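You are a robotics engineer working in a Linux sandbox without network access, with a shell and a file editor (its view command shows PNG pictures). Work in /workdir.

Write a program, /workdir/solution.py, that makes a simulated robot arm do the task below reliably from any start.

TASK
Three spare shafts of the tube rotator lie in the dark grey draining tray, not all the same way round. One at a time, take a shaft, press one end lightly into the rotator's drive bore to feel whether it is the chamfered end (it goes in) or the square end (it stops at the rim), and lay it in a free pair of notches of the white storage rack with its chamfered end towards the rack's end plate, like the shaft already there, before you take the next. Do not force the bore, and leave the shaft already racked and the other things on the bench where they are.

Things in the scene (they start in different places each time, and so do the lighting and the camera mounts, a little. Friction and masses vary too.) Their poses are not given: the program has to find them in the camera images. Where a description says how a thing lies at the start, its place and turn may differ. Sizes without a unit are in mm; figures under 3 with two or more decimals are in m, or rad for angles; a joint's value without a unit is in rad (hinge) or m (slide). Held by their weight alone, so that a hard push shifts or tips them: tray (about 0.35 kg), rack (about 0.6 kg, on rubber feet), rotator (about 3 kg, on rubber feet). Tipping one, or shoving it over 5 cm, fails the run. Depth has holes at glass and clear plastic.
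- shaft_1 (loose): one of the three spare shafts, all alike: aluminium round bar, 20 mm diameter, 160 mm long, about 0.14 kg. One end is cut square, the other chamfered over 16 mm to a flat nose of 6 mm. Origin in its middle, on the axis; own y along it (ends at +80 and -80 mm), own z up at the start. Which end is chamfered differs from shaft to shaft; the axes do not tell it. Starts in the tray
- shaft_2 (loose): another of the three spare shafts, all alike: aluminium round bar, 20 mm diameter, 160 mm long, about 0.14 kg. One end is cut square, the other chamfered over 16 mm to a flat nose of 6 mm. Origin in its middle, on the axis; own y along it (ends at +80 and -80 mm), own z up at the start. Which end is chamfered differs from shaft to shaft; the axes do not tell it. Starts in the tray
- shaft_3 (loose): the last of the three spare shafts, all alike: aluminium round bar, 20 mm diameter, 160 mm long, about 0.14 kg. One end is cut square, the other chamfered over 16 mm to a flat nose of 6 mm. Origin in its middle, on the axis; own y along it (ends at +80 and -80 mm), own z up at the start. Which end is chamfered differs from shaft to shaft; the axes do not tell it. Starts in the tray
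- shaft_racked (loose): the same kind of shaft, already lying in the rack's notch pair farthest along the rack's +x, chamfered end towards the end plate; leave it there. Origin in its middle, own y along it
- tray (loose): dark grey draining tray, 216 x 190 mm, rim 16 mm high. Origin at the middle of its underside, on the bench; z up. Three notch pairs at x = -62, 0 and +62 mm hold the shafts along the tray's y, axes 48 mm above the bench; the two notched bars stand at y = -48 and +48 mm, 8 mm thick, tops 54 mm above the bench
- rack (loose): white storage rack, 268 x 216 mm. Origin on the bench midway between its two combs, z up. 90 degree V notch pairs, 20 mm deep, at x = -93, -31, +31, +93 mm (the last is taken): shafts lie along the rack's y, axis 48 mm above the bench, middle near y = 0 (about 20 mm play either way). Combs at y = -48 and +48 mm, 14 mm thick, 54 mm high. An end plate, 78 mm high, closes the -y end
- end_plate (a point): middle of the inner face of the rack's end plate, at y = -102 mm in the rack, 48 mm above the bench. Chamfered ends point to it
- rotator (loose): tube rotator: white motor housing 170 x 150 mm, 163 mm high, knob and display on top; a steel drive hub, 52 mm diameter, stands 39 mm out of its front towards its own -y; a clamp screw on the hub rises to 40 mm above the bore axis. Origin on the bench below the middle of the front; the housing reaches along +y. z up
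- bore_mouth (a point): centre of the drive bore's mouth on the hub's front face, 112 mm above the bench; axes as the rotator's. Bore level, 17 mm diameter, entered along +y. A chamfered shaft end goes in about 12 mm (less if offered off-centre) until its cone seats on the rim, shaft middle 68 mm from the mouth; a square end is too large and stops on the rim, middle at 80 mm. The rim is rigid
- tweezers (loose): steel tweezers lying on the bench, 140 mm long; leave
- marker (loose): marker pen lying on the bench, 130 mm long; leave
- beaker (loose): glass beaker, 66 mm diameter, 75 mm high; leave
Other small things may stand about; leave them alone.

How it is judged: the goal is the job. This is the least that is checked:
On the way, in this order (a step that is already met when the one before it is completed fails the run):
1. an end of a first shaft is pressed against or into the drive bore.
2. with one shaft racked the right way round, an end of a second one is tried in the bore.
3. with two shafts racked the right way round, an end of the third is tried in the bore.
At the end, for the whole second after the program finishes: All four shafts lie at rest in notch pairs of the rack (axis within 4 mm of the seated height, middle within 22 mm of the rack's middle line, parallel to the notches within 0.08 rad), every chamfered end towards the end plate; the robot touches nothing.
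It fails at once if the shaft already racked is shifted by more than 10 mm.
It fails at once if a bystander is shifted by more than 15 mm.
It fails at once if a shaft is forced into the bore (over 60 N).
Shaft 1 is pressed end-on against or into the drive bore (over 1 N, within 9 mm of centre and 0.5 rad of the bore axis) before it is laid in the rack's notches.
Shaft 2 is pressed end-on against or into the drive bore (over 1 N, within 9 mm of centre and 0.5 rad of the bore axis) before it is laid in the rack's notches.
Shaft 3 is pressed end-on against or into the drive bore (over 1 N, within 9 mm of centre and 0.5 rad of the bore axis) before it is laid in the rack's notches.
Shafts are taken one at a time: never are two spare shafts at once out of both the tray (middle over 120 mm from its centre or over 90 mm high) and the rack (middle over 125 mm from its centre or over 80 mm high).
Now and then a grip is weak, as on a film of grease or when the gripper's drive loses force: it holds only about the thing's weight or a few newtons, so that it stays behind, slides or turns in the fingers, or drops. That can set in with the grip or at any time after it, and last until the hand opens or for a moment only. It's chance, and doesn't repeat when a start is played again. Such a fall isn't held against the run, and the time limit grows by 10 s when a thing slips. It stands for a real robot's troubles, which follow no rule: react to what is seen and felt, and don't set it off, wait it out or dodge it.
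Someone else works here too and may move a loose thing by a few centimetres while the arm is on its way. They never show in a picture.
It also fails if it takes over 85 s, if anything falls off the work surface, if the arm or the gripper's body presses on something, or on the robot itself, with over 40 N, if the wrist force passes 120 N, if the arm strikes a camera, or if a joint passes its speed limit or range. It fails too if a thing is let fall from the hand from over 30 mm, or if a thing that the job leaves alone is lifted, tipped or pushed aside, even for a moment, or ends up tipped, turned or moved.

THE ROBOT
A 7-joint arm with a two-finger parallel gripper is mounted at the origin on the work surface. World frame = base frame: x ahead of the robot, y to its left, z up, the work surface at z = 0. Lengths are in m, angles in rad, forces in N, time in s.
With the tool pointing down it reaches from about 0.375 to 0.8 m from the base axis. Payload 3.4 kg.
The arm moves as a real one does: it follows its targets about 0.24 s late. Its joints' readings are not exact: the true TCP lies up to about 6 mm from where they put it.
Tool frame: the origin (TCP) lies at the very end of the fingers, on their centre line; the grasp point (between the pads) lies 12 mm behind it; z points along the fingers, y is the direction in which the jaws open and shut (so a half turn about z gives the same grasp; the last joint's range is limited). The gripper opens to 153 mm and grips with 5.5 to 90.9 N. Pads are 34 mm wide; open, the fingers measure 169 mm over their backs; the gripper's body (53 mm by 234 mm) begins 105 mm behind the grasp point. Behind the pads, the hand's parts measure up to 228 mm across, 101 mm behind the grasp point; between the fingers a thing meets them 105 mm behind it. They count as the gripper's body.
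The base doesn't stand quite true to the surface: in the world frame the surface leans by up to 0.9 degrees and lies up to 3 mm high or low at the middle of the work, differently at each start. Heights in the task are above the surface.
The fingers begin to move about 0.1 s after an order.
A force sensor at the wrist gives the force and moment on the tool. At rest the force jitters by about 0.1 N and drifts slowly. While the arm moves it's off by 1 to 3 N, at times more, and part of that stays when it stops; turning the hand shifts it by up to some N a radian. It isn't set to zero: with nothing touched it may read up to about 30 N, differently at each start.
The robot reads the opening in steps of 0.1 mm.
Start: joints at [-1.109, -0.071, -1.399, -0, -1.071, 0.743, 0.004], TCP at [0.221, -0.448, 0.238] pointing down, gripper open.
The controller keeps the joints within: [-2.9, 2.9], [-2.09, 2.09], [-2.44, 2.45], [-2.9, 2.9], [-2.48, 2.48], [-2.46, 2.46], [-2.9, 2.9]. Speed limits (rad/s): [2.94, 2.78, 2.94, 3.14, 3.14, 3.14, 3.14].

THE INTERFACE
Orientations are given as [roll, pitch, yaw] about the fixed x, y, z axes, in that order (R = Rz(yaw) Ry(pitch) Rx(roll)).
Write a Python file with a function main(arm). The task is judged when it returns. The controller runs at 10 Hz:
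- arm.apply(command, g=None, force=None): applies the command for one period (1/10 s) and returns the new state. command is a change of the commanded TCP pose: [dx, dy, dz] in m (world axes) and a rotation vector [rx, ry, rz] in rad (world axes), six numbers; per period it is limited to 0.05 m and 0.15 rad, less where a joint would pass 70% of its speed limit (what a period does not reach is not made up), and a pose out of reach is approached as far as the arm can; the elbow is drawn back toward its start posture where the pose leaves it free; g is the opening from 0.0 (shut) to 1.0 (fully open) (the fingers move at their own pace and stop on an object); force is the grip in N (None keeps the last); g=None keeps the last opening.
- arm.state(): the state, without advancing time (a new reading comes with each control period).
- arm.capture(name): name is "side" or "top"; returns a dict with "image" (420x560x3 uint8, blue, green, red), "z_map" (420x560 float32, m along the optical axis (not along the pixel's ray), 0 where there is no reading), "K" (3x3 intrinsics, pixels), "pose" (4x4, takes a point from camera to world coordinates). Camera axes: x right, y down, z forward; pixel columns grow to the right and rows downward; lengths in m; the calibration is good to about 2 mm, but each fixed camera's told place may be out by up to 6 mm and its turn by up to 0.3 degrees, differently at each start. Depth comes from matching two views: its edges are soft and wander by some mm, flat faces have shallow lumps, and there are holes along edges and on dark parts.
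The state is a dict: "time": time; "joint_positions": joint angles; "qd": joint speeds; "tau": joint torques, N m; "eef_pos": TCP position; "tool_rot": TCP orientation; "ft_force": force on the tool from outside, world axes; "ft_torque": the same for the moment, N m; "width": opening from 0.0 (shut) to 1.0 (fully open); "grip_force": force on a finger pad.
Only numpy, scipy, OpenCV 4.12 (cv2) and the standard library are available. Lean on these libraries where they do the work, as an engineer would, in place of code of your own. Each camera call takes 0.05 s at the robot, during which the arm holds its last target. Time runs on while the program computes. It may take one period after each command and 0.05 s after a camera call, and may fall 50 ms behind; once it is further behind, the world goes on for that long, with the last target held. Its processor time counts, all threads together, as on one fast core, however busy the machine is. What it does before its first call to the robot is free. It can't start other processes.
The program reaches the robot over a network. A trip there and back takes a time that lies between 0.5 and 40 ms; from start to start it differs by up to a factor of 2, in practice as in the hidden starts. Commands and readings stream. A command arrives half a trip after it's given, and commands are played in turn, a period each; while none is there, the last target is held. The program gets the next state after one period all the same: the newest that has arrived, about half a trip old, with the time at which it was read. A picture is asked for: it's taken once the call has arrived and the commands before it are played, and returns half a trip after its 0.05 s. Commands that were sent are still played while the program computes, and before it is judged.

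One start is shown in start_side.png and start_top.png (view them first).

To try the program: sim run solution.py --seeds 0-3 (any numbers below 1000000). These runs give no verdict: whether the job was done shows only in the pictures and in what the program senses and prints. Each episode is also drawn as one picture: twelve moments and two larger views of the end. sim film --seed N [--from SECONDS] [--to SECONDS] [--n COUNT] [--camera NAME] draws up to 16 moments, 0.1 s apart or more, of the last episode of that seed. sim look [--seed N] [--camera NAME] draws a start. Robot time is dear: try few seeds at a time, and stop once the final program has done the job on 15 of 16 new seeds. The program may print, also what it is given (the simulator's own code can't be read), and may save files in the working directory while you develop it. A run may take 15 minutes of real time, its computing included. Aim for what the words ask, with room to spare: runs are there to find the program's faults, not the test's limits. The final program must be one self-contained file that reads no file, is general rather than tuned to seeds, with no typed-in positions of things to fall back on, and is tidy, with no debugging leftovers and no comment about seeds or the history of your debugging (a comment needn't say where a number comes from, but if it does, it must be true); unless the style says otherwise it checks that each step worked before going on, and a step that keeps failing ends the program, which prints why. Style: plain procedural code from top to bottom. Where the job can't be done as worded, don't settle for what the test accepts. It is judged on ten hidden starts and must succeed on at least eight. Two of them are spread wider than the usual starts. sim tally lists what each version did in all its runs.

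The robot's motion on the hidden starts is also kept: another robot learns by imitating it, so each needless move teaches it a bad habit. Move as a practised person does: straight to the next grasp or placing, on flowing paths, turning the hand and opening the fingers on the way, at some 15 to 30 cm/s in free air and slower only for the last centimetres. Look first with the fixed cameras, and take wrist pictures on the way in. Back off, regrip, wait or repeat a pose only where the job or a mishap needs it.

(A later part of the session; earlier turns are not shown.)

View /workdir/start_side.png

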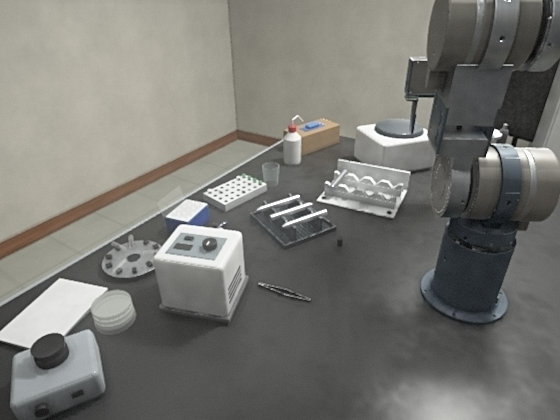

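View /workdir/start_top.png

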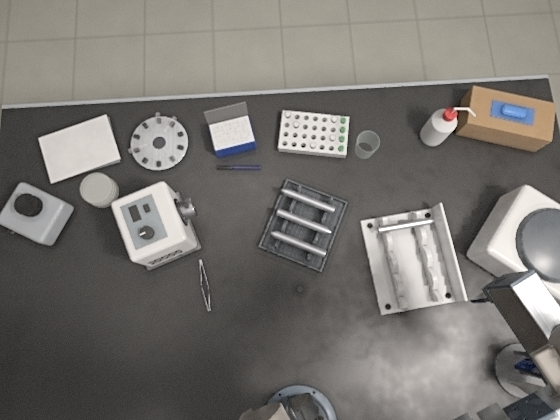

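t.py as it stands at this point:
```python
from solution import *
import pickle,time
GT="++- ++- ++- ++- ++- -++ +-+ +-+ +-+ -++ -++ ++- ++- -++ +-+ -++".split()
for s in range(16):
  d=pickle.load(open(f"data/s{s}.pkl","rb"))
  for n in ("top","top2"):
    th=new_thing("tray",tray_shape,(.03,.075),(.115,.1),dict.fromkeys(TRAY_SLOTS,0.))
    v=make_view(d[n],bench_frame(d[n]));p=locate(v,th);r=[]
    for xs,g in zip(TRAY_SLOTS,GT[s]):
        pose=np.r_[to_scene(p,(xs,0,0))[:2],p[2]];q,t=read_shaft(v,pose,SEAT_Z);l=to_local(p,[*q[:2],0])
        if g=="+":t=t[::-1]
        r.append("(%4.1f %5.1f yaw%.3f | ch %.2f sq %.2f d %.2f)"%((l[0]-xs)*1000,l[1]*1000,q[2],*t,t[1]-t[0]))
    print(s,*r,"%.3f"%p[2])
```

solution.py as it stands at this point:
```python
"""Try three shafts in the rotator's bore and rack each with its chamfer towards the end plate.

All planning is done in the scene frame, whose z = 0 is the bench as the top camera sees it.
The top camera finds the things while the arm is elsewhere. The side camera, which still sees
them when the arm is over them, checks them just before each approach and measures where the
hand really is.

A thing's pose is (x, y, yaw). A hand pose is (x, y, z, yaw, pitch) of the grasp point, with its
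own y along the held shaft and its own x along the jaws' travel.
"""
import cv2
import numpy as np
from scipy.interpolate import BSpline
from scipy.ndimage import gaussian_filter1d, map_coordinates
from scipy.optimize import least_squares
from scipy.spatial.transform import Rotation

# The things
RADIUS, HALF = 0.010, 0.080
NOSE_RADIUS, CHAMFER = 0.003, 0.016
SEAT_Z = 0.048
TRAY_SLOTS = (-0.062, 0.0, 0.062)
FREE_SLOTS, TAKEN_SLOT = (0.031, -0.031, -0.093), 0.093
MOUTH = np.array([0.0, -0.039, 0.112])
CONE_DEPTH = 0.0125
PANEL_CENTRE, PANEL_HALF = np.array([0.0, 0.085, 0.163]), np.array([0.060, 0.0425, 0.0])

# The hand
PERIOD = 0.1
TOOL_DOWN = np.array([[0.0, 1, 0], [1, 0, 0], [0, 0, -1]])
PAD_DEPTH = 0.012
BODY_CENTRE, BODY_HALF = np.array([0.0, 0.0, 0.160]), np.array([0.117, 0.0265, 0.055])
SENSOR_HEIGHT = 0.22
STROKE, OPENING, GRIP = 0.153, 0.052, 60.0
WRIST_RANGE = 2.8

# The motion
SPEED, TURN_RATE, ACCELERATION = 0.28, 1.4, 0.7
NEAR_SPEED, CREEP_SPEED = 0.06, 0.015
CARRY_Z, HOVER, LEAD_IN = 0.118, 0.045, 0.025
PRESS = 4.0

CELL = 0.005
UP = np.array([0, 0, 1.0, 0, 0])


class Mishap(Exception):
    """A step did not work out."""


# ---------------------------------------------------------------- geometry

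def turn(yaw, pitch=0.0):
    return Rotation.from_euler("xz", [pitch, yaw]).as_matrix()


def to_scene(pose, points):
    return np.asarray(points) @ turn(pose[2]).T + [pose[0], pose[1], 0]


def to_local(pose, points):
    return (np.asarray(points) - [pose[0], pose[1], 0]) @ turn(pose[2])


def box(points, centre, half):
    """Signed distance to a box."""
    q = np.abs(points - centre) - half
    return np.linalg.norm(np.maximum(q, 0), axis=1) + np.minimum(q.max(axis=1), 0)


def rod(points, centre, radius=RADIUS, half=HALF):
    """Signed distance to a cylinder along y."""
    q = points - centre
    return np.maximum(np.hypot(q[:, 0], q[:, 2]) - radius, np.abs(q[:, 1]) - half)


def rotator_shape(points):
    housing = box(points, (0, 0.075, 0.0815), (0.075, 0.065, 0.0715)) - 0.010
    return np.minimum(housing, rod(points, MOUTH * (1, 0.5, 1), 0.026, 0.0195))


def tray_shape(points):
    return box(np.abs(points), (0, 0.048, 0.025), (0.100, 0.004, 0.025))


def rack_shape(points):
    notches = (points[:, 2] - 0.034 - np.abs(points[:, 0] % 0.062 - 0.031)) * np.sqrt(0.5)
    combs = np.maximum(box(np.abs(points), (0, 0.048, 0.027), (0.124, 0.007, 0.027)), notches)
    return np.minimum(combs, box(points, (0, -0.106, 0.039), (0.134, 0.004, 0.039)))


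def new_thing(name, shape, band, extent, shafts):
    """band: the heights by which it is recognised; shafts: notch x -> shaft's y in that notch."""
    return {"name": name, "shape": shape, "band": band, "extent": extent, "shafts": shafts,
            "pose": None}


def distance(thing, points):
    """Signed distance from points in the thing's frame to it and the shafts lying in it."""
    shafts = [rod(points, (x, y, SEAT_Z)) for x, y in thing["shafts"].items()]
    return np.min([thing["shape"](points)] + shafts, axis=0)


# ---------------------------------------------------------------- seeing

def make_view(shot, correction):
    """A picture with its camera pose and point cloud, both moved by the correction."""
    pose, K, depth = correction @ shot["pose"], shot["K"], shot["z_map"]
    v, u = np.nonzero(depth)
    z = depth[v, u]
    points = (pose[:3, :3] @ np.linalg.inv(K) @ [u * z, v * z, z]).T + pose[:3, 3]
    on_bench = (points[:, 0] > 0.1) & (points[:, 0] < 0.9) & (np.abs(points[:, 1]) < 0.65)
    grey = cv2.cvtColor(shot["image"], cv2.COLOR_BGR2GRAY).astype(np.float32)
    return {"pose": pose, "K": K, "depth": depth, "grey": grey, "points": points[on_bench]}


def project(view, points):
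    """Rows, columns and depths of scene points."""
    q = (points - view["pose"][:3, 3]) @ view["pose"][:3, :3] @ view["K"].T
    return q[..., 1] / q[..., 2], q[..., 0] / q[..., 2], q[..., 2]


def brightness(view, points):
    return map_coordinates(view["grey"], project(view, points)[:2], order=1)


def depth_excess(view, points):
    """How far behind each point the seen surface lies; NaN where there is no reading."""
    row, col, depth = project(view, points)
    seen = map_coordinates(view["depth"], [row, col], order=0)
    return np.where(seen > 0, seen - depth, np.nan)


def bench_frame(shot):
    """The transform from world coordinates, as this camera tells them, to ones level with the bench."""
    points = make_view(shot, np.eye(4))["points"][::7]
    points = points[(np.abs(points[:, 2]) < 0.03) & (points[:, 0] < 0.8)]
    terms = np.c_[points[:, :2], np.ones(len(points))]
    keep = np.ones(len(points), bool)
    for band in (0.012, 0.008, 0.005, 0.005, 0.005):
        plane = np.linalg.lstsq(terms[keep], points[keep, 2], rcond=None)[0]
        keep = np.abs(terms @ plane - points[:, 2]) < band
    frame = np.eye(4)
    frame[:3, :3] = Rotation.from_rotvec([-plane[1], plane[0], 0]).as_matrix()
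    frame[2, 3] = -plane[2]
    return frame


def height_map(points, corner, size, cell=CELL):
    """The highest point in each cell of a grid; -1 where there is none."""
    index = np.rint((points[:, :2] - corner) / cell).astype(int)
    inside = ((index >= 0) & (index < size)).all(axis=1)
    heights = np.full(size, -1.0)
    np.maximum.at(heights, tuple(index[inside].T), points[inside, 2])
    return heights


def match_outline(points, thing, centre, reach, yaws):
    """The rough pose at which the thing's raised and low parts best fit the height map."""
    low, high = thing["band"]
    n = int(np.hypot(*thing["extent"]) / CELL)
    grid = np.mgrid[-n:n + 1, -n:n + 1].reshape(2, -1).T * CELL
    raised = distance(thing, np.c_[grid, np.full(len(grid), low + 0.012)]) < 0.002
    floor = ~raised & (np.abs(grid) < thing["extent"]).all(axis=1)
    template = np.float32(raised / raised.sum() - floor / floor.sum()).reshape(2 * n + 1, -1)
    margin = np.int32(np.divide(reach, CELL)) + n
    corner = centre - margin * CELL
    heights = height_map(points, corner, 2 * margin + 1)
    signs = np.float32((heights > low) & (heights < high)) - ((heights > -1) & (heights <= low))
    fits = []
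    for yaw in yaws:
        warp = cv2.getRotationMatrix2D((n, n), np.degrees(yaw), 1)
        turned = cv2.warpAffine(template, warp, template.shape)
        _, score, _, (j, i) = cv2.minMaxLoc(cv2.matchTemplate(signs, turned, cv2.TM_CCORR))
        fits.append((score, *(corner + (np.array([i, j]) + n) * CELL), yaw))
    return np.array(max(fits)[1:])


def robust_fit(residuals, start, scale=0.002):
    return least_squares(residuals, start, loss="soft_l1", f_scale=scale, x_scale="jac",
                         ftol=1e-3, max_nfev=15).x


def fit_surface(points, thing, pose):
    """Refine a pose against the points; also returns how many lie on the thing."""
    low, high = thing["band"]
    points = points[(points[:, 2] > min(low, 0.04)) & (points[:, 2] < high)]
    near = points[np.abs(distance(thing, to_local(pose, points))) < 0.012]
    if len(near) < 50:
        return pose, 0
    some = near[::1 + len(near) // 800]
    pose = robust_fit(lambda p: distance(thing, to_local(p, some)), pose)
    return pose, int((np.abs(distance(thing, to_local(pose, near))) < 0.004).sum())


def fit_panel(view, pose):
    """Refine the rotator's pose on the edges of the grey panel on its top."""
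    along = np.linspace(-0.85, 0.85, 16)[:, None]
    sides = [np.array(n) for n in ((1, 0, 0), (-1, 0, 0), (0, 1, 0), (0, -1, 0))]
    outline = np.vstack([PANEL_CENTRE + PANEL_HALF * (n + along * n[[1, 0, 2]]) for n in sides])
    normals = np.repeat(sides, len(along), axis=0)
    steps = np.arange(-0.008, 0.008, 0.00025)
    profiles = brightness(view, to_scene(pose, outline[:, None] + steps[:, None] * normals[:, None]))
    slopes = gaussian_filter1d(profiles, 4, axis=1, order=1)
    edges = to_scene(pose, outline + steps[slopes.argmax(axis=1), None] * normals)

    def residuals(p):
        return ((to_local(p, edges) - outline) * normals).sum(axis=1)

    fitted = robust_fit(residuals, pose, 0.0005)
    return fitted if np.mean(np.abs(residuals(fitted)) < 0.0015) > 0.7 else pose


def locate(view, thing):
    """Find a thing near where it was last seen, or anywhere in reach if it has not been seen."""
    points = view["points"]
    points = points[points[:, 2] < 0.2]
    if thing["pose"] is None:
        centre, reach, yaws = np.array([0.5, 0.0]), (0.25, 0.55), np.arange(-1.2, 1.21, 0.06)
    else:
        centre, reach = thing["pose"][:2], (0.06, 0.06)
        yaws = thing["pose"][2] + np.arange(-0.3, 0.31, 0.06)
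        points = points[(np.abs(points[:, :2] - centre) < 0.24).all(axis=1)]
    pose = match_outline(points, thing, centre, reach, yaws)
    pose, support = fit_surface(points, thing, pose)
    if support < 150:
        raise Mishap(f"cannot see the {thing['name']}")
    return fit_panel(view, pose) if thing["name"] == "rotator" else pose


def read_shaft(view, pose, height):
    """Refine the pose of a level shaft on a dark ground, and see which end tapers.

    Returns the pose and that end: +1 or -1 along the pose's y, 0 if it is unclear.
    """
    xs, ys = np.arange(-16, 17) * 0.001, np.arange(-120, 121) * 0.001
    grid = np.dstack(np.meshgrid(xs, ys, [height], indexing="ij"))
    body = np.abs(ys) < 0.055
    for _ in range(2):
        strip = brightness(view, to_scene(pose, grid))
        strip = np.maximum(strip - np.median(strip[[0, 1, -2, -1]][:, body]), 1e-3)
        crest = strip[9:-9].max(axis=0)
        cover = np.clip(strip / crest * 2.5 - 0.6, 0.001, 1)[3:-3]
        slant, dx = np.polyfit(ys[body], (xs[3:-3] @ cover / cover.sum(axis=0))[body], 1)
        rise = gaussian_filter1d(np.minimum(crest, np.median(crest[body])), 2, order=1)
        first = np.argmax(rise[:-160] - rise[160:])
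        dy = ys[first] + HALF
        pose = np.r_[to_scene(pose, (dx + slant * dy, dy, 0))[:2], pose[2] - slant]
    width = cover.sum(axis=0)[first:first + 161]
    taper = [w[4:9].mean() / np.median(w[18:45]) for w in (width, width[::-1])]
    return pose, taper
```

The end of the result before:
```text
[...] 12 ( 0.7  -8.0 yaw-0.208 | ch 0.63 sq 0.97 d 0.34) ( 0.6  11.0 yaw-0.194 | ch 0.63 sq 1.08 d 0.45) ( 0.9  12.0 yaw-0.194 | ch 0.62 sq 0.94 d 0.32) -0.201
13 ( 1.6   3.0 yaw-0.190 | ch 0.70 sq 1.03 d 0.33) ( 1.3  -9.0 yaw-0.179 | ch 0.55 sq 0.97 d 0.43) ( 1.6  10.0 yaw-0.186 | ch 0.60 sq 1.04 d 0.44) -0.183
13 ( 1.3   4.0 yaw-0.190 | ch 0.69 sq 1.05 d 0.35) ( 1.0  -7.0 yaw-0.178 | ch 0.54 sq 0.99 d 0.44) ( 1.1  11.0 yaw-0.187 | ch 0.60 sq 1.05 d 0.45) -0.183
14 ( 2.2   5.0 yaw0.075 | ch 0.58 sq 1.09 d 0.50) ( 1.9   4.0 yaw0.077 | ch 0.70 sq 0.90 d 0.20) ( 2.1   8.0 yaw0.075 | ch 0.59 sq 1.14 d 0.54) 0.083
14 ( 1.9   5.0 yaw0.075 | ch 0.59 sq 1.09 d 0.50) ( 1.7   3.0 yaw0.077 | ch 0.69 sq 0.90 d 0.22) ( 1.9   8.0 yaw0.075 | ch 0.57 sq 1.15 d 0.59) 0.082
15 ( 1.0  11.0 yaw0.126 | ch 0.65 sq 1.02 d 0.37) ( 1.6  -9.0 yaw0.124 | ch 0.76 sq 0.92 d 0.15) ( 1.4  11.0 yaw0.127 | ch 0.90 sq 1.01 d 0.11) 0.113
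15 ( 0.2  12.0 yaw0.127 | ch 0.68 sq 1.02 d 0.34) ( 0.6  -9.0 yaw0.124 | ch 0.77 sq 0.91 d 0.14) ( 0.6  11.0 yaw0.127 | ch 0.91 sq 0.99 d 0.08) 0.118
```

```bash
cd /workdir; python3 - <<'E'
s=open('solution.py').read()
s=s.replace('''    taper = [w[4:9].mean() / np.median(w[18:45]) for w in (width, width[::-1])]
    return pose, taper
''','''    back, front = (w[4:9].mean() / np.median(w[18:45]) for w in (width, width[::-1]))
    return pose, int(np.sign(back - front)) if abs(back - front) > 0.06 else 0
''')
s=s.replace("0.085, 0.163]), np.array([0.060, 0.0425, 0.0])\n","0.085, 0.164]), np.array([0.060, 0.0425, 0.0])\nSCREWS = np.array([(x, y, 0.008) for x in (-0.115, 0.115) for y in (-0.085, 0.085)])\n")
s=s.replace('''def locate(view''','''def fit_screws(view, pose):
    """Refine the rack's pose on those black screws of its base that are in sight."""
    patch = np.dstack(np.meshgrid(*[np.arange(-22, 23) * 0.001] * 2, [0.0]))
    wanted, found = [], []
    for screw in SCREWS:
        points = to_scene(pose, screw + patch)
        grey = brightness(view, points)
        spots = (gaussian_filter(grey, 7) - gaussian_filter(grey, 3))[10:-10, 10:-10]
        spot = points[10:-10, 10:-10].reshape(-1, 3)[spots.argmax()]
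        if spots.max() > 0.2 * np.median(grey) and not depth_excess(view, spot[None])[0] < -0.02:
            wanted.append(screw)
            found.append(spot)
    if len(found) < 2:
        return pose

    def residuals(p):
        return (to_local(p, found) - wanted).ravel()

    fitted = robust_fit(residuals, pose, 0.001)
    return fitted if np.abs(residuals(fitted)).max() < 0.003 else pose


def locate(view''')
s=s.replace("import gaussian_filter1d,","import gaussian_filter, gaussian_filter1d,")
s=s.replace('''    return fit_panel(view, pose) if thing["name"] == "rotator" else pose
''','''    return thing["marks"](view, pose) if thing["marks"] else pose
''')
s=s.replace('''def new_thing(name, shape, band, extent, shafts):
    """band: the heights by which it is recognised; shafts: notch x -> shaft's y in that notch."""
    return {"name": name, "shape": shape, "band": band, "extent": extent, "shafts": shafts,
            "pose": None}
''','''def new_thing(name, shape, band, extent, marks, shafts):
    """The model of a thing.

    band: the heights by which it is recognised; extent: half size of the patch it stands on;
    marks: refines its pose in the colour picture; shafts: notch x -> y of the shaft lying there.
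    """
    return {"name": name, "shape": shape, "band": band, "extent": extent, "marks": marks,
            "shafts": shafts, "pose": None}
''')
open('solution.py','w').write(s)
E
cat > t.py <<'E'
from solution import *
import pickle,time
np.set_printoptions(suppress=True,linewidth=200,precision=1)
for s in range(16):
    d=pickle.load(open(f"data/s{s}.pkl","rb"));res={}
    th=[new_thing("rotator",rotator_shape,(.11,.175),(.11,.17),fit_panel,{}),new_thing("rack",rack_shape,(.03,.09),(.145,.125),fit_screws,{TAKEN_SLOT:0.}),new_thing("rack",rack_shape,(.03,.09),(.145,.125),None,{TAKEN_SLOT:0.})]
    for n in("top","top2","side"):
        F=bench_frame(d[n]);v=make_view(d[n],F)
        res[n]=np.array([locate(v,x) for x in th])
        if n=="top":
            for x,p in zip(th,res[n]):x["pose"]=p
    D=(res["side"]-res["top"])*1000
    print(s,*((res["top2"]-res["top"])*1000)[1:],"|",(res["top"][1]-res["top"][2])*1000,"|",D[0],D[1]-D[0],D[2]-D[1])
E
python3 t.py
```

```text
0 [ 0. -0.  1.] [-0.5  0.6 -0.4] | [ 1.5 -0.5 -3.1] | [ 2.1 -7.3 -0.9] [-1.4 -4.6 -6.7] [ 5.3 10.4 12.3]
1 [-0.1  0.1 -1.1] [ -0.8   0.5 -12. ] | [-0.8 -0.7  8.1] | [-7.4  3.3  3.5] [ 2.7 -7.   2. ] [1.  5.7 7.9]
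2 [0.  0.2 0.3] [-0.8  0.3 -3. ] | [ 0.1 -1.3  2.3] | [-4.1  7.4  2.5] [4.5 1.8 0.7] [  3.8   8.3 -13.4]
3 [-0.1 -0.3  0.2] [-1.  -0.1  4.9] | [-0.3 -1.2 -2.4] | [ 0.   4.2 -3.4] [-0.7 -5.2  0.3] [-0.2  8.4 -1.8]
4 [ 0.1 -0.2  0.9] [ 0.1 -0.9 -5.8] | [ 0.6 -1.5 -3.7] | [ 5.5 -1.6  6.4] [5.2 1.  7.2] [  3.   -1.1 -16.1]
5 [-0.3 -0.3  2. ] [-0.2  0.8 10.7] | [ 0.5 -0.4  7.8] | [ 0.9 -0.6  8.7] [ 2.7 -4.1 -4.3] [ 3.6  8.4 10.1]
6 [ 0.1  0.  -1. ] [-0.3  0.6  3.7] | [ 0.  -0.5  5. ] | [ 3.2  4.3 -4.4] [ 0.8  4.8 17.9] [ 0.7 -1.8 -8.7]
7 [0.2 0.  0.5] [ 0.7  0.1 -2.1] | [ 1.7 -0.7 -0. ] | [ 5.3  4.3 -0.6] [ 0.9 -6.6  2.7] [ 2.2  8.7 12.4]
8 [ 0.2 -0.2 -0.8] [-0.5  0.2 -0.3] | [-0.  -1.3  3.4] | [-6.6  2.2 -4. ] [ 2.9 -5.1  1.8] [-2.   9.1 10.8]
9 [ 0.3 -0.   1.5] [ 0.1  0.1 -4.3] | [ 1.1 -0.3 -4.8] | [-4.4  0.7  3.9] [ 5.3 -4.   2.2] [3.7 9.2 9. ]
10 [-0.2 -0.1 -0.4] [0.4 0.3 0.5] | [ 2.3 -1.3 -6.3] | [-1.   7.7  6.6] [ 2.8 -4.2  3. ] [ 6.3  6.6 -8.3]
11 [-0.1 -0.2  0.4] [-0.5  0.7 -3.5] | [ 1.3 -0.1  3.8] | [10.2  3.9  2.1] [ 1.2 -3.4  2. ] [  3.    8.  -10.4]
12 [ 0.3  0.3 -1.4] [-0.8  0.2 -1.8] | [1.  0.1 3.8] | [0.7 0.5 3.3] [ 6.9  3.8 10.9] [1.6 0.1 1.7]
13 [ 0.2  0.2 -0.5] [-0.2  0.1  2.4] | [ 0.1 -1.5  1.7] | [-5.6 -3.   0.1] [ 0.9 -5.8 -0.6] [2.5 8.1 2.8]
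14 [0.2 0.1 0.8] [-0.7  0.   6.2] | [ 0.5 -0.7  3.1] | [ 6.3 -3.5  1.9] [1.4 4.9 2.6] [ 0.9 -0.5 -0.7]
15 [ 0.4 -0.3  0.1] [  1.5  -0.4 -10.6] | [ 1.7 -1.   0.6] | [-5.6  1.2 -6.3] [-0.7  1.6  2.4] [4.6 6.6 3.9]
```

```bash
cd /workdir; sed -i 's/(x, y, 0.008) for x/(x, y, 0.011) for x/' solution.py; python3 t.py | cut -d'|' -f3; cp solution.py part1.py; cat > part2.py <<'E'


def hand_error(view, hand):
    """Where the gripper's body is seen, less where it should be with the hand at this pose."""
    axes = turn(*hand[3:])
    points = view["points"]
    points = (points[points[:, 2] > hand[2] + BODY_CENTRE[2] - 0.05] - hand[:3]) @ axes
    points = points[np.abs(box(points, BODY_CENTRE, BODY_HALF)) < 0.025]
    points = points[smooth_at(view, points @ axes.T + hand[:3])]
    if len(points) < 200:
        return np.zeros(3)
    points = points[::1 + len(points) // 1200]
    shift = robust_fit(lambda d: np.r_[box(points - d, BODY_CENTRE, BODY_HALF), 0.3 * d],
                       np.zeros(3), 0.0015)
    return axes @ shift


def smooth_at(view, points):
    """Which points lie clear of the holes and blurred steps at the edges of the depth map."""
    kernel = np.ones((3, 3), np.uint8)
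    steps = cv2.morphologyEx(view["depth"], cv2.MORPH_GRADIENT, kernel)
    return map_coordinates(steps, project(view, points)[:2], order=0) < 0.025


# ---------------------------------------------------------------- moving

def hand_pose(job, state=None):
    """The measured hand pose."""
    state = state or job["state"]
    frame = job["frames"]["top"]
    axes = frame[:3, :3] @ Rotation.from_euler("xyz", state["tool_rot"]).as_matrix() @ TOOL_DOWN
    point = frame[:3, :3] @ state["eef_pos"] + frame[:3, 3] + job["offset"] + PAD_DEPTH * axes[:, 2]
    yaw = np.arctan2(axes[1, 0], axes[0, 0])
    yaw += 2 * np.pi * np.round((job["target"][3] - yaw) / (2 * np.pi))
    return np.r_[point, yaw, np.arcsin(axes[2, 1])]


def step(job, target=None, opening=None):
    """One control period towards a hand pose; opening in m."""
    old = job["target"]
    new = old if target is None else target
    old_axes, new_axes = turn(*old[3:]), turn(*new[3:])
    shift = new[:3] - old[:3] - PAD_DEPTH * (new_axes - old_axes)[:, 2]
    spin = Rotation.from_matrix(new_axes @ old_axes.T).as_rotvec()
    to_world = job["frames"]["top"][:3, :3].T
    job["target"], job["last_state"] = np.array(new), job["state"]
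    job["state"] = job["arm"].apply(np.r_[to_world @ shift, to_world @ spin],
                                    None if opening is None else opening / STROKE, GRIP)
    job["speed"] = np.linalg.norm(shift) / PERIOD


def plan(job, corners, end_speed):
    """Hand poses, a period apart, on a smooth curve that cuts the corners and ends at the last."""
    polygon = np.array([job["target"], *corners])
    degree = min(2, len(corners))
    knots = np.r_[[0] * degree, np.linspace(0, 1, len(polygon) - degree + 1), [1] * degree]
    path = BSpline(knots, polygon, degree)(np.linspace(0, 1, 120))
    moves = np.diff(path, axis=0)
    lengths = np.maximum(np.linalg.norm(moves[:, :3], axis=1),
                         np.linalg.norm(moves[:, 3:], axis=1) * SPEED / TURN_RATE) + 1e-7
    bends = np.linalg.norm(np.diff(moves[:, :3] / lengths[:, None], axis=0), axis=1) / lengths[1:]
    limits = np.r_[job["speed"], np.minimum(SPEED, np.sqrt(ACCELERATION / (bends + 1e-6))), end_speed]
    along = np.r_[0, np.cumsum(lengths)]
    speeds = np.sqrt((limits ** 2 + 2 * ACCELERATION * np.abs(along[:, None] - along)).min(axis=1))
    times = np.r_[0, np.cumsum(2 * lengths / (speeds[1:] + speeds[:-1]))]
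    ticks = np.linspace(0, times[-1], int(np.ceil(times[-1] / PERIOD)) + 1)[1:]
    return np.array([np.interp(ticks, times, column) for column in path.T]).T


def glide(job, corners, end_speed=0.0, opening=None):
    """Move through free air, watching that a held shaft stays between the fingers."""
    for target in plan(job, corners, end_speed):
        step(job, target, opening)
        if job["held"] is not None and not gripping(job):
            raise Mishap("the shaft has left the fingers")


def gripping(job):
    return abs(job["state"]["width"] * STROKE - 2 * RADIUS) < 0.004


def hand_yaw(job, point, yaw, period=np.pi):
    """Of the yaws a period apart, the nearest to the present one that the wrist can reach there."""
    options = yaw + period * np.arange(-3, 4)
    excess = np.abs(np.arctan2(point[1], point[0]) + np.pi / 2 - options) - WRIST_RANGE
    return options[np.argmin(100 * np.maximum(excess, 0) + np.abs(options - job["target"][3]))]


def pose_for(job, middle, yaw):
    """The hand pose that puts the held shaft level with its middle there."""
    along, up, pitch = job["held"]
    return np.r_[middle - turn(yaw, -pitch) @ (0, along, up), yaw, -pitch]


def wrench(job):
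    return np.r_[job["state"]["ft_force"], job["state"]["ft_torque"]]


def tip_force(job, zero, axes):
    """The force on a shaft end that points along the y of the axes, in those axes.

    The level parts come from the moments, which are far steadier than the forces.
    """
    force, moment = (wrench(job) - zero).reshape(2, 3) @ axes
    return np.array([-moment[1] / SENSOR_HEIGHT, (moment[0] - HALF * force[2]) / SENSOR_HEIGHT, force[2]])


# ---------------------------------------------------------------- keeping track

def look(job, camera):
    return make_view(job["arm"].capture(camera), job["frames"][camera])


def look_at_hand(job):
    """A side view and the hand's pose in it; corrects the joints' reading by what is seen."""
    view = look(job, "side")
    now, before = job["state"], job["last_state"]
    hand = hand_pose(job)
    hand += (hand - hand_pose(job, before)) * PICTURE_DELAY / max(now["time"] - before["time"], PERIOD)
    error = np.r_[hand_error(view, hand), 0, 0]
    job["offset"] = job["offset"] + error[:3]
    job["target"] = job["target"] + error
    return view, hand + error


def has_moved(view, thing, tolerance):
    """Check a thing against a view, and take its new pose if it is no longer where it was."""
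    pose = locate(view, thing)
    change = np.abs(pose - thing["pose"]) * (1, 1, 0.1)
    moved = np.linalg.norm(change) > tolerance
    if moved:
        print(f"the {thing['name']} has been moved")
        thing["pose"] = pose
    return moved


def read_tray(job, view):
    """Find the tray and the shafts in it in a top view."""
    tray = job["tray"]
    pose = locate(view, tray)
    readings = {x: read_shaft(view, np.r_[to_scene(pose, (x, 0, 0))[:2], pose[2]], SEAT_Z)
                for x in tray["shafts"]}
    pose[2] = np.mean([shaft[2] for shaft, _ in readings.values()])
    tray["pose"] = pose
    for x, (shaft, end) in readings.items():
        tray["shafts"][x] = to_local(pose, (*shaft[:2], 0))[1]
        job["tapers"][x] = end


def start_job(arm):
    """Level both cameras with the bench, find the things, and tie the side camera to the top one."""
    shots = {camera: arm.capture(camera) for camera in ("top", "side")}
    frames = {camera: bench_frame(shot) for camera, shot in shots.items()}
    job = {
        "arm": arm, "state": arm.state(), "last_state": arm.state(), "frames": frames,
        "offset": np.zeros(3), "target": np.zeros(5), "speed": 0.0, "held": None, "tapers": {},
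        "rotator": new_thing("rotator", rotator_shape, (0.11, 0.175), (0.11, 0.17), fit_panel, {}),
        "tray": new_thing("tray", tray_shape, (0.03, 0.075), (0.115, 0.1), None,
                          dict.fromkeys(TRAY_SLOTS, 0.0)),
        "rack": new_thing("rack", rack_shape, (0.03, 0.09), (0.145, 0.125), fit_screws,
                          {TAKEN_SLOT: 0.0}),
    }
    job["target"] = hand_pose(job)
    job["home"] = job["target"].copy()
    top = make_view(shots["top"], frames["top"])
    for name in ("rotator", "rack"):
        job[name]["pose"] = locate(top, job[name])
    read_tray(job, top)
    from_side = locate(make_view(shots["side"], frames["side"]), job["rotator"])
    frames["side"][:2, 3] += job["rotator"]["pose"][:2] - from_side[:2]
    return job


# ---------------------------------------------------------------- the steps

def notch_middle(thing, x, y=0.0):
    return to_scene(thing["pose"], (x, y, SEAT_Z))


def at_height(pose, z):
    return np.r_[pose[:2], z, pose[3:]]


def pick(job, slot):
    tray = job["tray"]

    def grasp_pose():
        middle = notch_middle(tray, slot, tray["shafts"][slot])
        return np.r_[middle, hand_yaw(job, middle, tray["pose"][2]), 0]

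    grasp = grasp_pose()
    start = job["target"]
    corners = [at_height(grasp, CARRY_Z + 0.02), grasp + HOVER * UP]
    if start[2] < CARRY_Z:
        corners.insert(0, at_height(start, CARRY_Z + 0.02))
    glide(job, corners, NEAR_SPEED, OPENING)
    view, _ = look_at_hand(job)
    has_moved(view, tray, 0.012)
    grasp = grasp_pose()
    glide(job, [grasp + HOVER * UP * 0.6, grasp])
    step(job)
    step(job, opening=0.0)
    job["rotator"]["pose"] = locate(look(job, "top"), job["rotator"])
    step(job)
    _, hand = look_at_hand(job)
    step(job)
    if not gripping(job):
        raise Mishap("the fingers did not close on the shaft")
    job["held"] = np.r_[((grasp - hand)[:3] @ turn(*hand[3:]))[1:], 0]
    print("held", job["held"] * 1000, "offset", job["offset"] * 1000)
    del tray["shafts"][slot]
    return job["tapers"][slot] * round(np.cos(grasp[3] - tray["pose"][2]))


def try_in_bore(job, taper):
    rotator = job["rotator"]

    def offer(gap):
        middle = to_scene(rotator["pose"], MOUTH - (0, HALF + gap, 0))
        return pose_for(job, middle, hand_yaw(job, middle, rotator["pose"][2]))

    glide(job, [at_height(job["target"], CARRY_Z), offer(LEAD_IN + 0.035), offer(LEAD_IN)], NEAR_SPEED)
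    view, hand = look_at_hand(job)
    rotator["pose"] = locate(view, rotator)
    print("offset", job["offset"] * 1000)
    glide(job, [offer(LEAD_IN / 2), offer(0.004)], CREEP_SPEED)
    axes = turn(rotator["pose"][2])
    touch = offer(0.0)
    step(job, job["target"] + np.r_[axes[:, 1], 0, 0] * CREEP_SPEED * PERIOD)
    zero = wrench(job)
    for _ in range(40):
        force = tip_force(job, zero, axes)
        at = (hand_pose(job) - touch)[:3] @ axes
        aim = (job["target"] - touch)[:3] @ axes
        print("  ", np.round(at * 1000, 1), np.round(aim * 1000, 1), np.round(force, 1), np.round(((wrench(job) - zero).reshape(2, 3) @ axes).ravel(), 2))
        if force[1] < -PRESS or at[1] > 0.02:
            break
        step(job, job["target"] + np.r_[axes[:, 1], 0, 0] * CREEP_SPEED * PERIOD)
    for _ in range(4):
        step(job)
        force = tip_force(job, zero, axes)
        at = (hand_pose(job) - touch)[:3] @ axes
        print("  .", np.round(at * 1000, 1), np.round(force, 1), np.round(((wrench(job) - zero).reshape(2, 3) @ axes).ravel(), 2))
    look_at_hand(job)
    print("offset", job["offset"] * 1000)
    job["rack"]["pose"] = locate(look(job, "top"), job["rack"])
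    end = round(np.cos(touch[3] - rotator["pose"][2]))
    print("depth", at[1] * 1000, "expected chamfer", taper == end)
    return taper, offer(0.06)


def lay(job, slot, chamfer, clear):
    rack = job["rack"]

    def seat_pose():
        middle = notch_middle(rack, slot)
        return pose_for(job, middle, hand_yaw(job, middle, rack["pose"][2] + np.pi * (chamfer > 0), 2 * np.pi))

    seat = seat_pose()
    glide(job, [clear, at_height(seat, CARRY_Z + 0.01), seat + HOVER * UP], NEAR_SPEED)
    view, _ = look_at_hand(job)
    print("offset", job["offset"] * 1000)
    has_moved(view, rack, 0.012)
    seat = seat_pose()
    glide(job, [seat + HOVER * UP / 2, seat + 0.004 * UP], 0.02)
    zero = wrench(job)
    for _ in range(10):
        step(job, job["target"] - 0.002 * UP)
        force = wrench(job) - zero
        print("  r", np.round((hand_pose(job) - seat)[:3] * 1000, 1), np.round(force, 2))
        if force[2] > 3:
            break
    job["held"] = None
    rack["shafts"][slot] = 0.0
    step(job, opening=OPENING)
    if job["tray"]["shafts"]:
        read_tray(job, look(job, "top"))
    step(job)
    step(job)


def main(arm):
    job = start_job(arm)
    for source, slot in zip(TRAY_SLOTS, FREE_SLOTS):
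        taper = pick(job, source)
        chamfer, clear = try_in_bore(job, taper)
        lay(job, slot, chamfer, clear)
    glide(job, [at_height(job["target"], CARRY_Z)])
E
sed -i 's/^PRESS = 4.0/PRESS = 4.0\nPICTURE_DELAY = 0.02/' part1.py; cat part1.py part2.py > solution.py
cat > rec.py <<'E'
# development harness: runs solution.py and records everything it was given
import sys,pickle,time,traceback
sys.path.insert(0,"/workdir")
import numpy as np
import solution
np.set_printoptions(suppress=True,precision=1,linewidth=200)
class Rec:
    def __init__(s,a): s.a=a;s.log=[]
    def state(s): return s.a.state()
    def apply(s,c,g=None,force=None):
        r=s.a.apply(c,g,force);s.log.append(("a",np.array(c),g,r));return r
    def capture(s,n):
        r=s.a.capture(n);s.log.append(("c",n,r,s.a.state()));return r
def main(arm):
    r=Rec(arm)
    try: solution.main(r)
    except Exception: print(traceback.format_exc())
    f="data/r_%d.pkl"%(time.time_ns()//1000%10**10);pickle.dump(r.log,open(f,"wb"));print(f)
E
sim run rec.py --seeds 0-1
```

```text
 [ 2.1 -7.3 -0.9] [-3.4 -0.2 -9.3] [ 7.3  6.  14.9]
 [-7.4  3.3  3.5] [ 0.8 -3.1  2.7] [2.9 1.8 7.2]
 [-4.1  7.4  2.5] [3.4 5.5 2.8] [  4.9   4.6 -15.5]
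 [ 0.   4.2 -3.4] [-2.4 -0.7  0.4] [ 1.5  4.  -1.9]
 [ 5.5 -1.6  6.4] [ 3.4 -2.9 -3.1] [ 4.8  2.8 -5.8]
 [ 0.9 -0.6  8.7] [ 1.2  0.5 -5.7] [ 5.1  3.8 11.5]
 [ 3.2  4.3 -4.4] [-3.8 -0.7  0.1] [5.3 3.8 9.1]
 [ 5.3  4.3 -0.6] [-0.7 -2.6 -1.7] [ 3.8  4.7 16.8]
 [-6.6  2.2 -4. ] [ 1.5 -1.3  1.2] [-0.5  5.3 11.3]
 [-4.4  0.7  3.9] [ 3.8 -0.2  4.2] [5.3 5.4 7.1]
 [-1.   7.7  6.6] [ 1.7 -0.3  6.9] [  7.3   2.7 -12.2]
 [10.2  3.9  2.1] [-0.6  0.5 -0.9] [ 4.7  4.1 -7.4]
 [0.7 0.5 3.3] [ 3.9 -1.3  2.1] [ 4.7  5.2 10.5]
 [-5.6 -3.   0.1] [-1.1 -0.8  2.2] [4.4 3.1 0. ]
 [ 6.3 -3.5  1.9] [-3.1  0.1 -1.1] [5.5 4.3 3. ]
 [-5.6  1.2 -6.3] [-3.2  4.8 -2.6] [7.1 3.3 8.9]
seed 0: ran (34.07 s, 0.22 s of it while the program computed)
  peaks (forces smoothed over 0.04 s; joint_speed as a share of its limit): {'wrist_N': 30.66, 'joint_speed': 0.58}
  printed:
    held [-0.5 -1.5  0. ] offset [-0.2 -2.4 10.1]
    offset [ 4.6 -1.9 10.6]
       [  1.6 -11.4   1.6] [ 0.  -2.5  0. ] [-0.  0.  0.] [0. 0. 0. 0. 0. 0.]
       [ 0.9 -7.2  1.1] [ 0. -1.  0.] [-0.   0.2 -0.5] [ 0.1 -1.2 -0.5  0.   0.  -0. ]
       [ 0.6 -4.6  0.8] [0.  0.5 0. ] [ 0.1  0.1 -0.4] [-0.  -1.1 -0.4 -0.  -0.  -0. ]
       [ 0.5 -2.7  0.7] [0. 2. 0.] [ 0.1  0.1 -0.5] [-0.1 -0.7 -0.5 -0.  -0.  -0. ]
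       [ 0.4 -0.9  0.7] [0.  3.5 0. ] [ 0.   0.3 -1.1] [-0.4 -0.3 -1.1 -0.  -0.  -0. ]
       [0.4 0.8 0.8] [0. 5. 0.] [ 0.1  0.1 -0.5] [-0.4 -0.8 -0.5 -0.  -0.  -0. ]
       [0.4 2.4 0.7] [0.  6.5 0. ] [ 0.1  0.2 -1. ] [-0.8 -1.1 -0.9 -0.  -0.  -0. ]
       [0.3 4.  0.7] [0. 8. 0.] [ 0.   0.3 -0.9] [-0.2 -0.9 -0.9 -0.  -0.  -0. ]
       [0.3 5.6 0.7] [0.  9.5 0. ] [ 0.1  0.2 -0.8] [-0.6 -1.1 -0.8 -0.  -0.  -0. ]
       [0.3 7.1 0.6] [ 0. 11.  0.] [ 0.4 -0.1 -1.1] [-0.2 -1.4 -1.1 -0.1 -0.1 -0. ]
       [0.3 8.5 0.6] [ 0.  12.5  0. ] [ 2.1 -1.5 -1.7] [ 2.1 -2.2 -1.7 -0.5 -0.5 -0.1]
       [0.6 9.6 0.5] [ 0. 14.  0.] [ 3.3 -2.4 -2.7] [ 2.4 -3.6 -2.7 -0.8 -0.7 -0.2]
       [ 0.8 10.8  0.4] [ 0.  15.5  0. ] [ 5.1 -4.2 -3.1] [ 4.3 -4.8 -3.1 -1.2 -1.1 -0.3]
      . [ 1.  11.8  0.4] [ 6.4 -5.4 -3.9] [ 5.4 -6.1 -3.9 -1.5 -1.4 -0.4]
      . [ 1.1 12.7  0.3] [ 6.  -5.2 -4.4] [ 5.2 -6.1 -4.4 -1.5 -1.3 -0.3]
      . [ 1.  13.2  0.2] [ 5.9 -5.5 -4.1] [ 4.7 -6.2 -4.1 -1.5 -1.3 -0.3]
      . [ 0.9 13.3  0.2] [ 5.9 -5.5 -4.2] [ 5.1 -6.3 -4.2 -1.6 -1.3 -0.3]
    offset [ 5.8  0.1 10.8]
    depth 13.314206407605282 expected chamfer True
    offset [ 6.3  3.8 11. ]
      r [-1.   1.4 14.6] [ 0.1  0.5 -2.2  0.   0.   0. ]
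      r [-1.4  1.   7.6] [ 1.5  1.2 -2.5  0.   0.   0. ]
      r [-0.4  0.2  4.6] [ 1.2  1.2 -1.4  0.  -0.   0. ]
      r [ 0.6 -0.4  2.8] [ 0.3  1.4 -1.6  0.   0.  -0. ]
      r [ 1.  -0.7  0.7] [ 2.5  0.6  3.5  0.1 -0.5 -0. ]
    held [ 1.4 -1.5  0. ] offset [11.3  5.3 10.7]
    offset [ 4.3 -1.  10.4]
       [ -0.1 -11.4   1. ] [ 0.  -2.5  0. ] [-0.  0.  0.] [0. 0. 0. 0. 0. 0.]
       [ 0.1 -7.2  0.7] [ 0. -1.  0.] [-0.1 -0.2  0.3] [-0.6 -0.1  0.3 -0.   0.   0. ]
       [-0.  -4.8  0.5] [0.  0.5 0. ] [-0.1 -0.3  0.2] [-0.1 -0.3  0.2 -0.   0.   0. ]
       [ 0.  -2.8  0.6] [0. 2. 0.] [-0.1 -0.4  0.4] [ 0.8 -0.4  0.4 -0.1  0.  -0. ]
       [ 0.2 -1.   0.7] [0.  3.5 0. ] [-0.1 -0.4  0.5] [ 0.5 -0.4  0.5 -0.1  0.   0. ]
       [0.2 0.8 0.8] [0. 5. 0.] [-0.1 -0.6  1.1] [ 0.5 -0.5  1.1 -0.1  0.   0. ]
       [0.2 2.4 0.8] [0.  6.5 0. ] [-0.1 -0.4  0.4] [-0.2 -0.3  0.4 -0.1  0.   0. ]
       [0.2 4.  0.7] [0. 8. 0.] [-0.1 -0.4  0.4] [ 0.1 -0.3  0.3 -0.1  0.  -0. ]
       [0.2 5.5 0.6] [0.  9.5 0. ] [-0.1 -0.3  0. ] [ 0.4 -0.8  0.  -0.1  0.   0. ]
       [0.2 7.  0.7] [ 0. 11.  0.] [-0.1 -0.2 -0.3] [ 0.4 -0.5 -0.3 -0.1  0.  -0. ]
       [0.2 8.6 0.7] [ 0.  12.5  0. ] [-0.1 -0.2 -0.2] [ 0.1 -0.5 -0.2 -0.1  0.  -0. ]
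       [ 0.2 10.1  0.7] [ 0. 14.  0.] [-0.1 -0.3  0. ] [-0.6 -0.5  0.  -0.1  0.   0. ]
       [ 0.3 11.5  0.6] [ 0.  15.5  0. ] [ 0.7 -1.  -0.4] [ 0.5 -1.2 -0.4 -0.3 -0.1 -0. ]
       [ 0.4 12.6  0.5] [ 0. 17.  0.] [ 1.9 -2.1 -1.3] [ 1.9 -1.9 -1.3 -0.6 -0.4 -0.1]
       [ 0.6 13.7  0.4] [ 0.  18.5  0. ] [ 3.7 -3.8 -2. ] [ 3.1 -3.6 -2.  -1.  -0.8 -0.2]
       [ 0.8 14.7  0.3] [ 0. 20.  0.] [ 5.4 -6.1 -2.6] [ 5.5 -5.6 -2.6 -1.5 -1.2 -0.3]
      . [ 0.8 15.3  0.2] [ 6.2 -9.5 -1.6] [ 6.1 -9.3 -1.6 -2.2 -1.4 -0.3]
      . [ 0.6 15.7  0.2] [  5.1 -11.1  -0.4] [  5.3 -10.4  -0.4  -2.5  -1.1  -0.3]
      . [ 0.4 15.9  0.1] [  4.9 -12.1   0.4] [  5.1 -11.    0.4  -2.6  -1.1  -0.3]
      . [ 0.3 16.   0.1] [  4.9 -12.3   0.4] [  4.9 -11.8   0.4  -2.7  -1.1  -0.3]
    offset [ 4.5  0.1 11.4]
    depth 15.968396058802549 expected chamfer True
    offset [ 7.5  4.2 12.6]
      r [-0.7  1.6 14.7] [ 0.1 -1.4 -0.6 -0.   0.1  0. ]
      r [-1.2  1.1  7.8] [-0.4 -0.  -1.4  0.   0.1  0. ]
      r [ 0.5 -0.1  5. ] [ 0.7 -1.1  1.5 -0.  -0.3 -0. ]
      r [ 1.9 -0.9  3.4] [ 2.2 -0.6  3.9  0.1 -0.7 -0. ]
    held [-0.8 -0.6  0. ] offset [ 9.8  4.3 10.9]
    offset [ 6.  -1.4 10.7]
       [  0.7 -13.8   1.6] [ 0.  -2.5  0. ] [-0.  0.  0.] [0. 0. 0. 0. 0. 0.]
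       [ 0.8 -7.9  1. ] [ 0. -1.  0.] [-0.   0.2 -0.6] [ 0.2  0.1 -0.6 -0.   0.  -0. ]
       [ 0.4 -5.   0.6] [0.  0.5 0. ] [-0.   0.4 -1.6] [-0.  -1.  -1.6 -0.   0.   0. ]
       [ 0.2 -3.1  0.4] [0. 2. 0.] [-0.1 -0.  -0.7] [-0.2 -0.5 -0.7 -0.1  0.   0. ]
       [ 0.3 -1.2  0.7] [0.  3.5 0. ] [-0.1  0.1 -1. ] [ 0.1 -1.  -1.  -0.1  0.   0. ]
       [0.4 0.7 0.8] [0. 5. 0.] [-0.1 -0.  -0.8] [ 0.1 -1.2 -0.8 -0.1  0.   0. ]
       [0.4 2.4 0.8] [0.  6.5 0. ] [-0.  -0.  -0.6] [ 0.7 -0.8 -0.6 -0.1  0.   0. ]
       [0.3 4.  0.7] [0. 8. 0.] [ 0.   0.1 -1.1] [ 0.  -0.9 -1.1 -0.1 -0.  -0. ]
       [-0.5  4.2  0.4] [0.  9.5 0. ] [ 1.  -7.6  0.2] [ 0.8 -8.1  0.1 -1.7 -0.2 -0. ]
      . [-0.8  4.3  0.2] [  1.2 -11.4   1.1] [  1.6 -11.5   1.1  -2.4  -0.3  -0. ]
      . [-0.9  4.3 -0. ] [  1.3 -14.    1.5] [  1.6 -14.1   1.5  -3.   -0.3  -0. ]
      . [-1.   4.3 -0.1] [  1.5 -15.2   1.9] [  2.  -15.    1.9  -3.2  -0.3   0. ]
      . [-1.   4.3 -0.1] [  1.5 -15.7   2.2] [  1.8 -15.5   2.2  -3.3  -0.3   0. ]
    offset [ 7.  -0.1 11.3]
    depth 4.318101963956882 expected chamfer False
    offset [ 9.1  4.2 11.4]
      r [-0.4  2.  14.5] [ 0.6 -0.8 -1.7  0.   0.  -0. ]
      r [-0.9  1.4  7.7] [ 0.8  0.1 -0.6  0.  -0.  -0. ]
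      r [ 1.2 -0.3  5.3] [ 3.6  0.4  4.2  0.1 -0.7 -0.1]
    data/r_3748116159.pkl
seed 1: ran (24.96 s, 0.19 s of it while the program computed)
  peaks (forces smoothed over 0.04 s; joint_speed as a share of its limit): {'wrist_N': 17.06, 'joint_speed': 0.58}
  printed:
    held [-2.2 -1.6  0. ] offset [-4.4 12.   2.2]
    offset [-2.9  8.   1.4]
       [  1.2 -14.    0.6] [-0.  -2.5  0. ] [-0.  0.  0.] [0. 0. 0. 0. 0. 0.]
       [ 0.8 -8.2  0.6] [-0. -1.  0.] [ 0.1 -0.3  0.8] [-0.4 -1.4  0.8  0.  -0.   0. ]
       [ 0.6 -4.9  0.6] [-0.   0.5  0. ] [ 0.1 -0.4  0.9] [ 0.2 -1.4  0.9 -0.  -0.   0. ]
       [ 0.4 -2.8  0.6] [-0.  2.  0.] [ 0.1 -0.7  1.4] [ 0.5 -1.4  1.4 -0.1 -0.   0. ]
       [ 0.3 -1.1  0.6] [-0.   3.5  0. ] [ 0.1 -0.5  0.7] [ 0.2 -1.4  0.7 -0.1 -0.  -0. ]
       [0.3 0.7 0.6] [-0.  5.  0.] [ 0.1 -0.5  1. ] [-0.3 -1.1  1.  -0.  -0.   0. ]
       [0.3 2.3 0.7] [-0.   6.5  0. ] [ 0.1 -0.5  1. ] [ 0.2 -1.6  1.  -0.  -0.   0. ]
       [0.3 4.  0.6] [-0.  8.  0.] [ 1.2 -1.7 -0.4] [ 0.6 -2.4 -0.5 -0.4 -0.3 -0.1]
       [0.5 5.4 0.6] [-0.   9.5  0. ] [ 2.6 -3.3 -1.8] [ 2.2 -4.3 -1.8 -0.9 -0.6 -0.2]
       [0.6 6.6 0.5] [-0. 11.  0.] [ 3.9 -4.6 -3.5] [ 3.4 -5.2 -3.5 -1.3 -0.9 -0.2]
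      . [0.6 7.8 0.4] [ 3.7 -5.1 -4.3] [ 3.  -5.6 -4.3 -1.5 -0.8 -0.2]
      . [0.2 8.9 0.3] [ 3.4 -5.  -5.2] [ 2.3 -5.8 -5.2 -1.5 -0.8 -0.2]
      . [0.1 9.4 0.2] [ 3.2 -5.1 -5.2] [ 2.7 -6.  -5.2 -1.6 -0.7 -0.2]
      . [-0.   9.6  0.1] [ 3.2 -5.3 -5.2] [ 2.5 -6.1 -5.2 -1.6 -0.7 -0.2]
    offset [-4.2 10.6  2.6]
    depth 9.570491078247429 expected chamfer True
    offset [ 0.6 13.7  1.3]
      r [ 0.   1.5 14.2] [ 0.3  0.5 -0.9  0.   0.   0. ]
      r [-0.6  1.1  7.6] [ 0.5 -0.5  0.3  0.   0.   0. ]
      r [0.3 0.2 4.7] [ 1.  -0.7  0.6  0.  -0.   0. ]
      r [ 1.  -0.4  2.8] [ 1.1 -0.8  0.4  0.  -0.   0. ]
      r [ 1.3 -0.6  0.6] [ 2.3  0.6  3.6  0.  -0.5  0.1]
    held [ 2.  -1.6  0. ] offset [-1.4 12.   2.9]
    offset [1.1 8.7 2.3]
       [  1.5 -13.6   0.5] [-0.  -2.5  0. ] [-0.  0.  0.] [0. 0. 0. 0. 0. 0.]
       [ 1.1 -8.   0.5] [-0. -1.  0.] [ 0.1 -0.7  1.8] [ 0.1 -0.4  1.8 -0.  -0.   0. ]
       [ 0.8 -4.9  0.6] [-0.   0.5  0. ] [ 0.1 -0.5  1.1] [-0.3  0.2  1.1 -0.  -0.   0. ]
       [ 0.7 -2.8  0.6] [-0.  2.  0.] [ 0.1 -0.5  0.7] [-0.5 -0.3  0.7 -0.1 -0.   0. ]
       [ 0.6 -1.1  0.6] [-0.   3.5  0. ] [ 0.7 -0.9  0.5] [ 0.2 -0.6  0.5 -0.1 -0.1 -0. ]
       [1.  0.7 0.7] [-0.  5.  0.] [ 2.3 -1.9 -0.1] [ 1.8 -1.3 -0.1 -0.4 -0.5 -0.1]
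       [1.4 2.3 0.8] [-0.   6.5  0. ] [ 4.4 -3.6 -0.7] [ 3.8 -2.9 -0.7 -0.8 -1.  -0.3]
       [1.8 3.8 0.8] [-0.  8.  0.] [ 6.1 -5.  -1.2] [ 5.1 -4.3 -1.2 -1.2 -1.4 -0.4]
      . [1.7 5.2 0.8] [ 5.4 -4.5 -1.5] [ 4.4 -4.3 -1.6 -1.1 -1.2 -0.3]
      . [1.6 6.3 0.7] [ 5.4 -4.5 -1.4] [ 4.3 -3.8 -1.4 -1.1 -1.2 -0.3]
      . [1.6 6.8 0.7] [ 5.3 -4.6 -1.3] [ 4.8 -3.8 -1.3 -1.1 -1.2 -0.3]
      . [1.6 7.1 0.7] [ 5.3 -4.6 -1.6] [ 4.7 -4.2 -1.6 -1.1 -1.2 -0.3]
    offset [-0.4 10.3  3.9]
    depth 7.059732573404828 expected chamfer True
    offset [ 4.7 14.9  1.8]
      r [-0.3  1.7 13.9] [ 2.2  0.3 -1.3  0.   0.  -0. ]
      r [-0.3  1.1  7.6] [ 5.   3.4  4.8  0.1 -1.   0.2]
    held [-2.8 -3.3  0. ] offset [-4.3 12.3  4.7]
    Traceback (most recent call last):
      File "/workdir/rec.py", line 16, in main
        try: solution.main(r)
             ~~~~~~~~~~~~~^^^
      File "/workdir/solution.py", line 565, in main
        chamfer, clear = try_in_bore(job, taper)
                         ~~~~~~~~~~~^^^^^^^^^^^^
      File "/workdir/solution.py", line 501, in try_in_bore
        glide(job, [at_height(job["target"], CARRY_Z), offer(LEAD_IN + 0.035), offer(LEAD_IN)], NEAR_SPEED)
        ~~~~~^^^^^^^^^^^^^^^^^^^^^^^^^^^^^^^^^^^^^^^^^^^^^^^^^^^^^^^^^^^^^^^^^^^^^^^^^^^^^^^^^^^^^^^^^^^^^^
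      File "/workdir/solution.py", line 354, in glide
        raise Mishap("the shaft has left the fingers")
    solution.Mishap: the shaft has left the fingers
    
    data/r_3742814009.pkl
seed 0 drawn, picture: /workdir/pics/film_19_0.png
seed 1 drawn, picture: /workdir/pics/film_19_1.png
2 run
```

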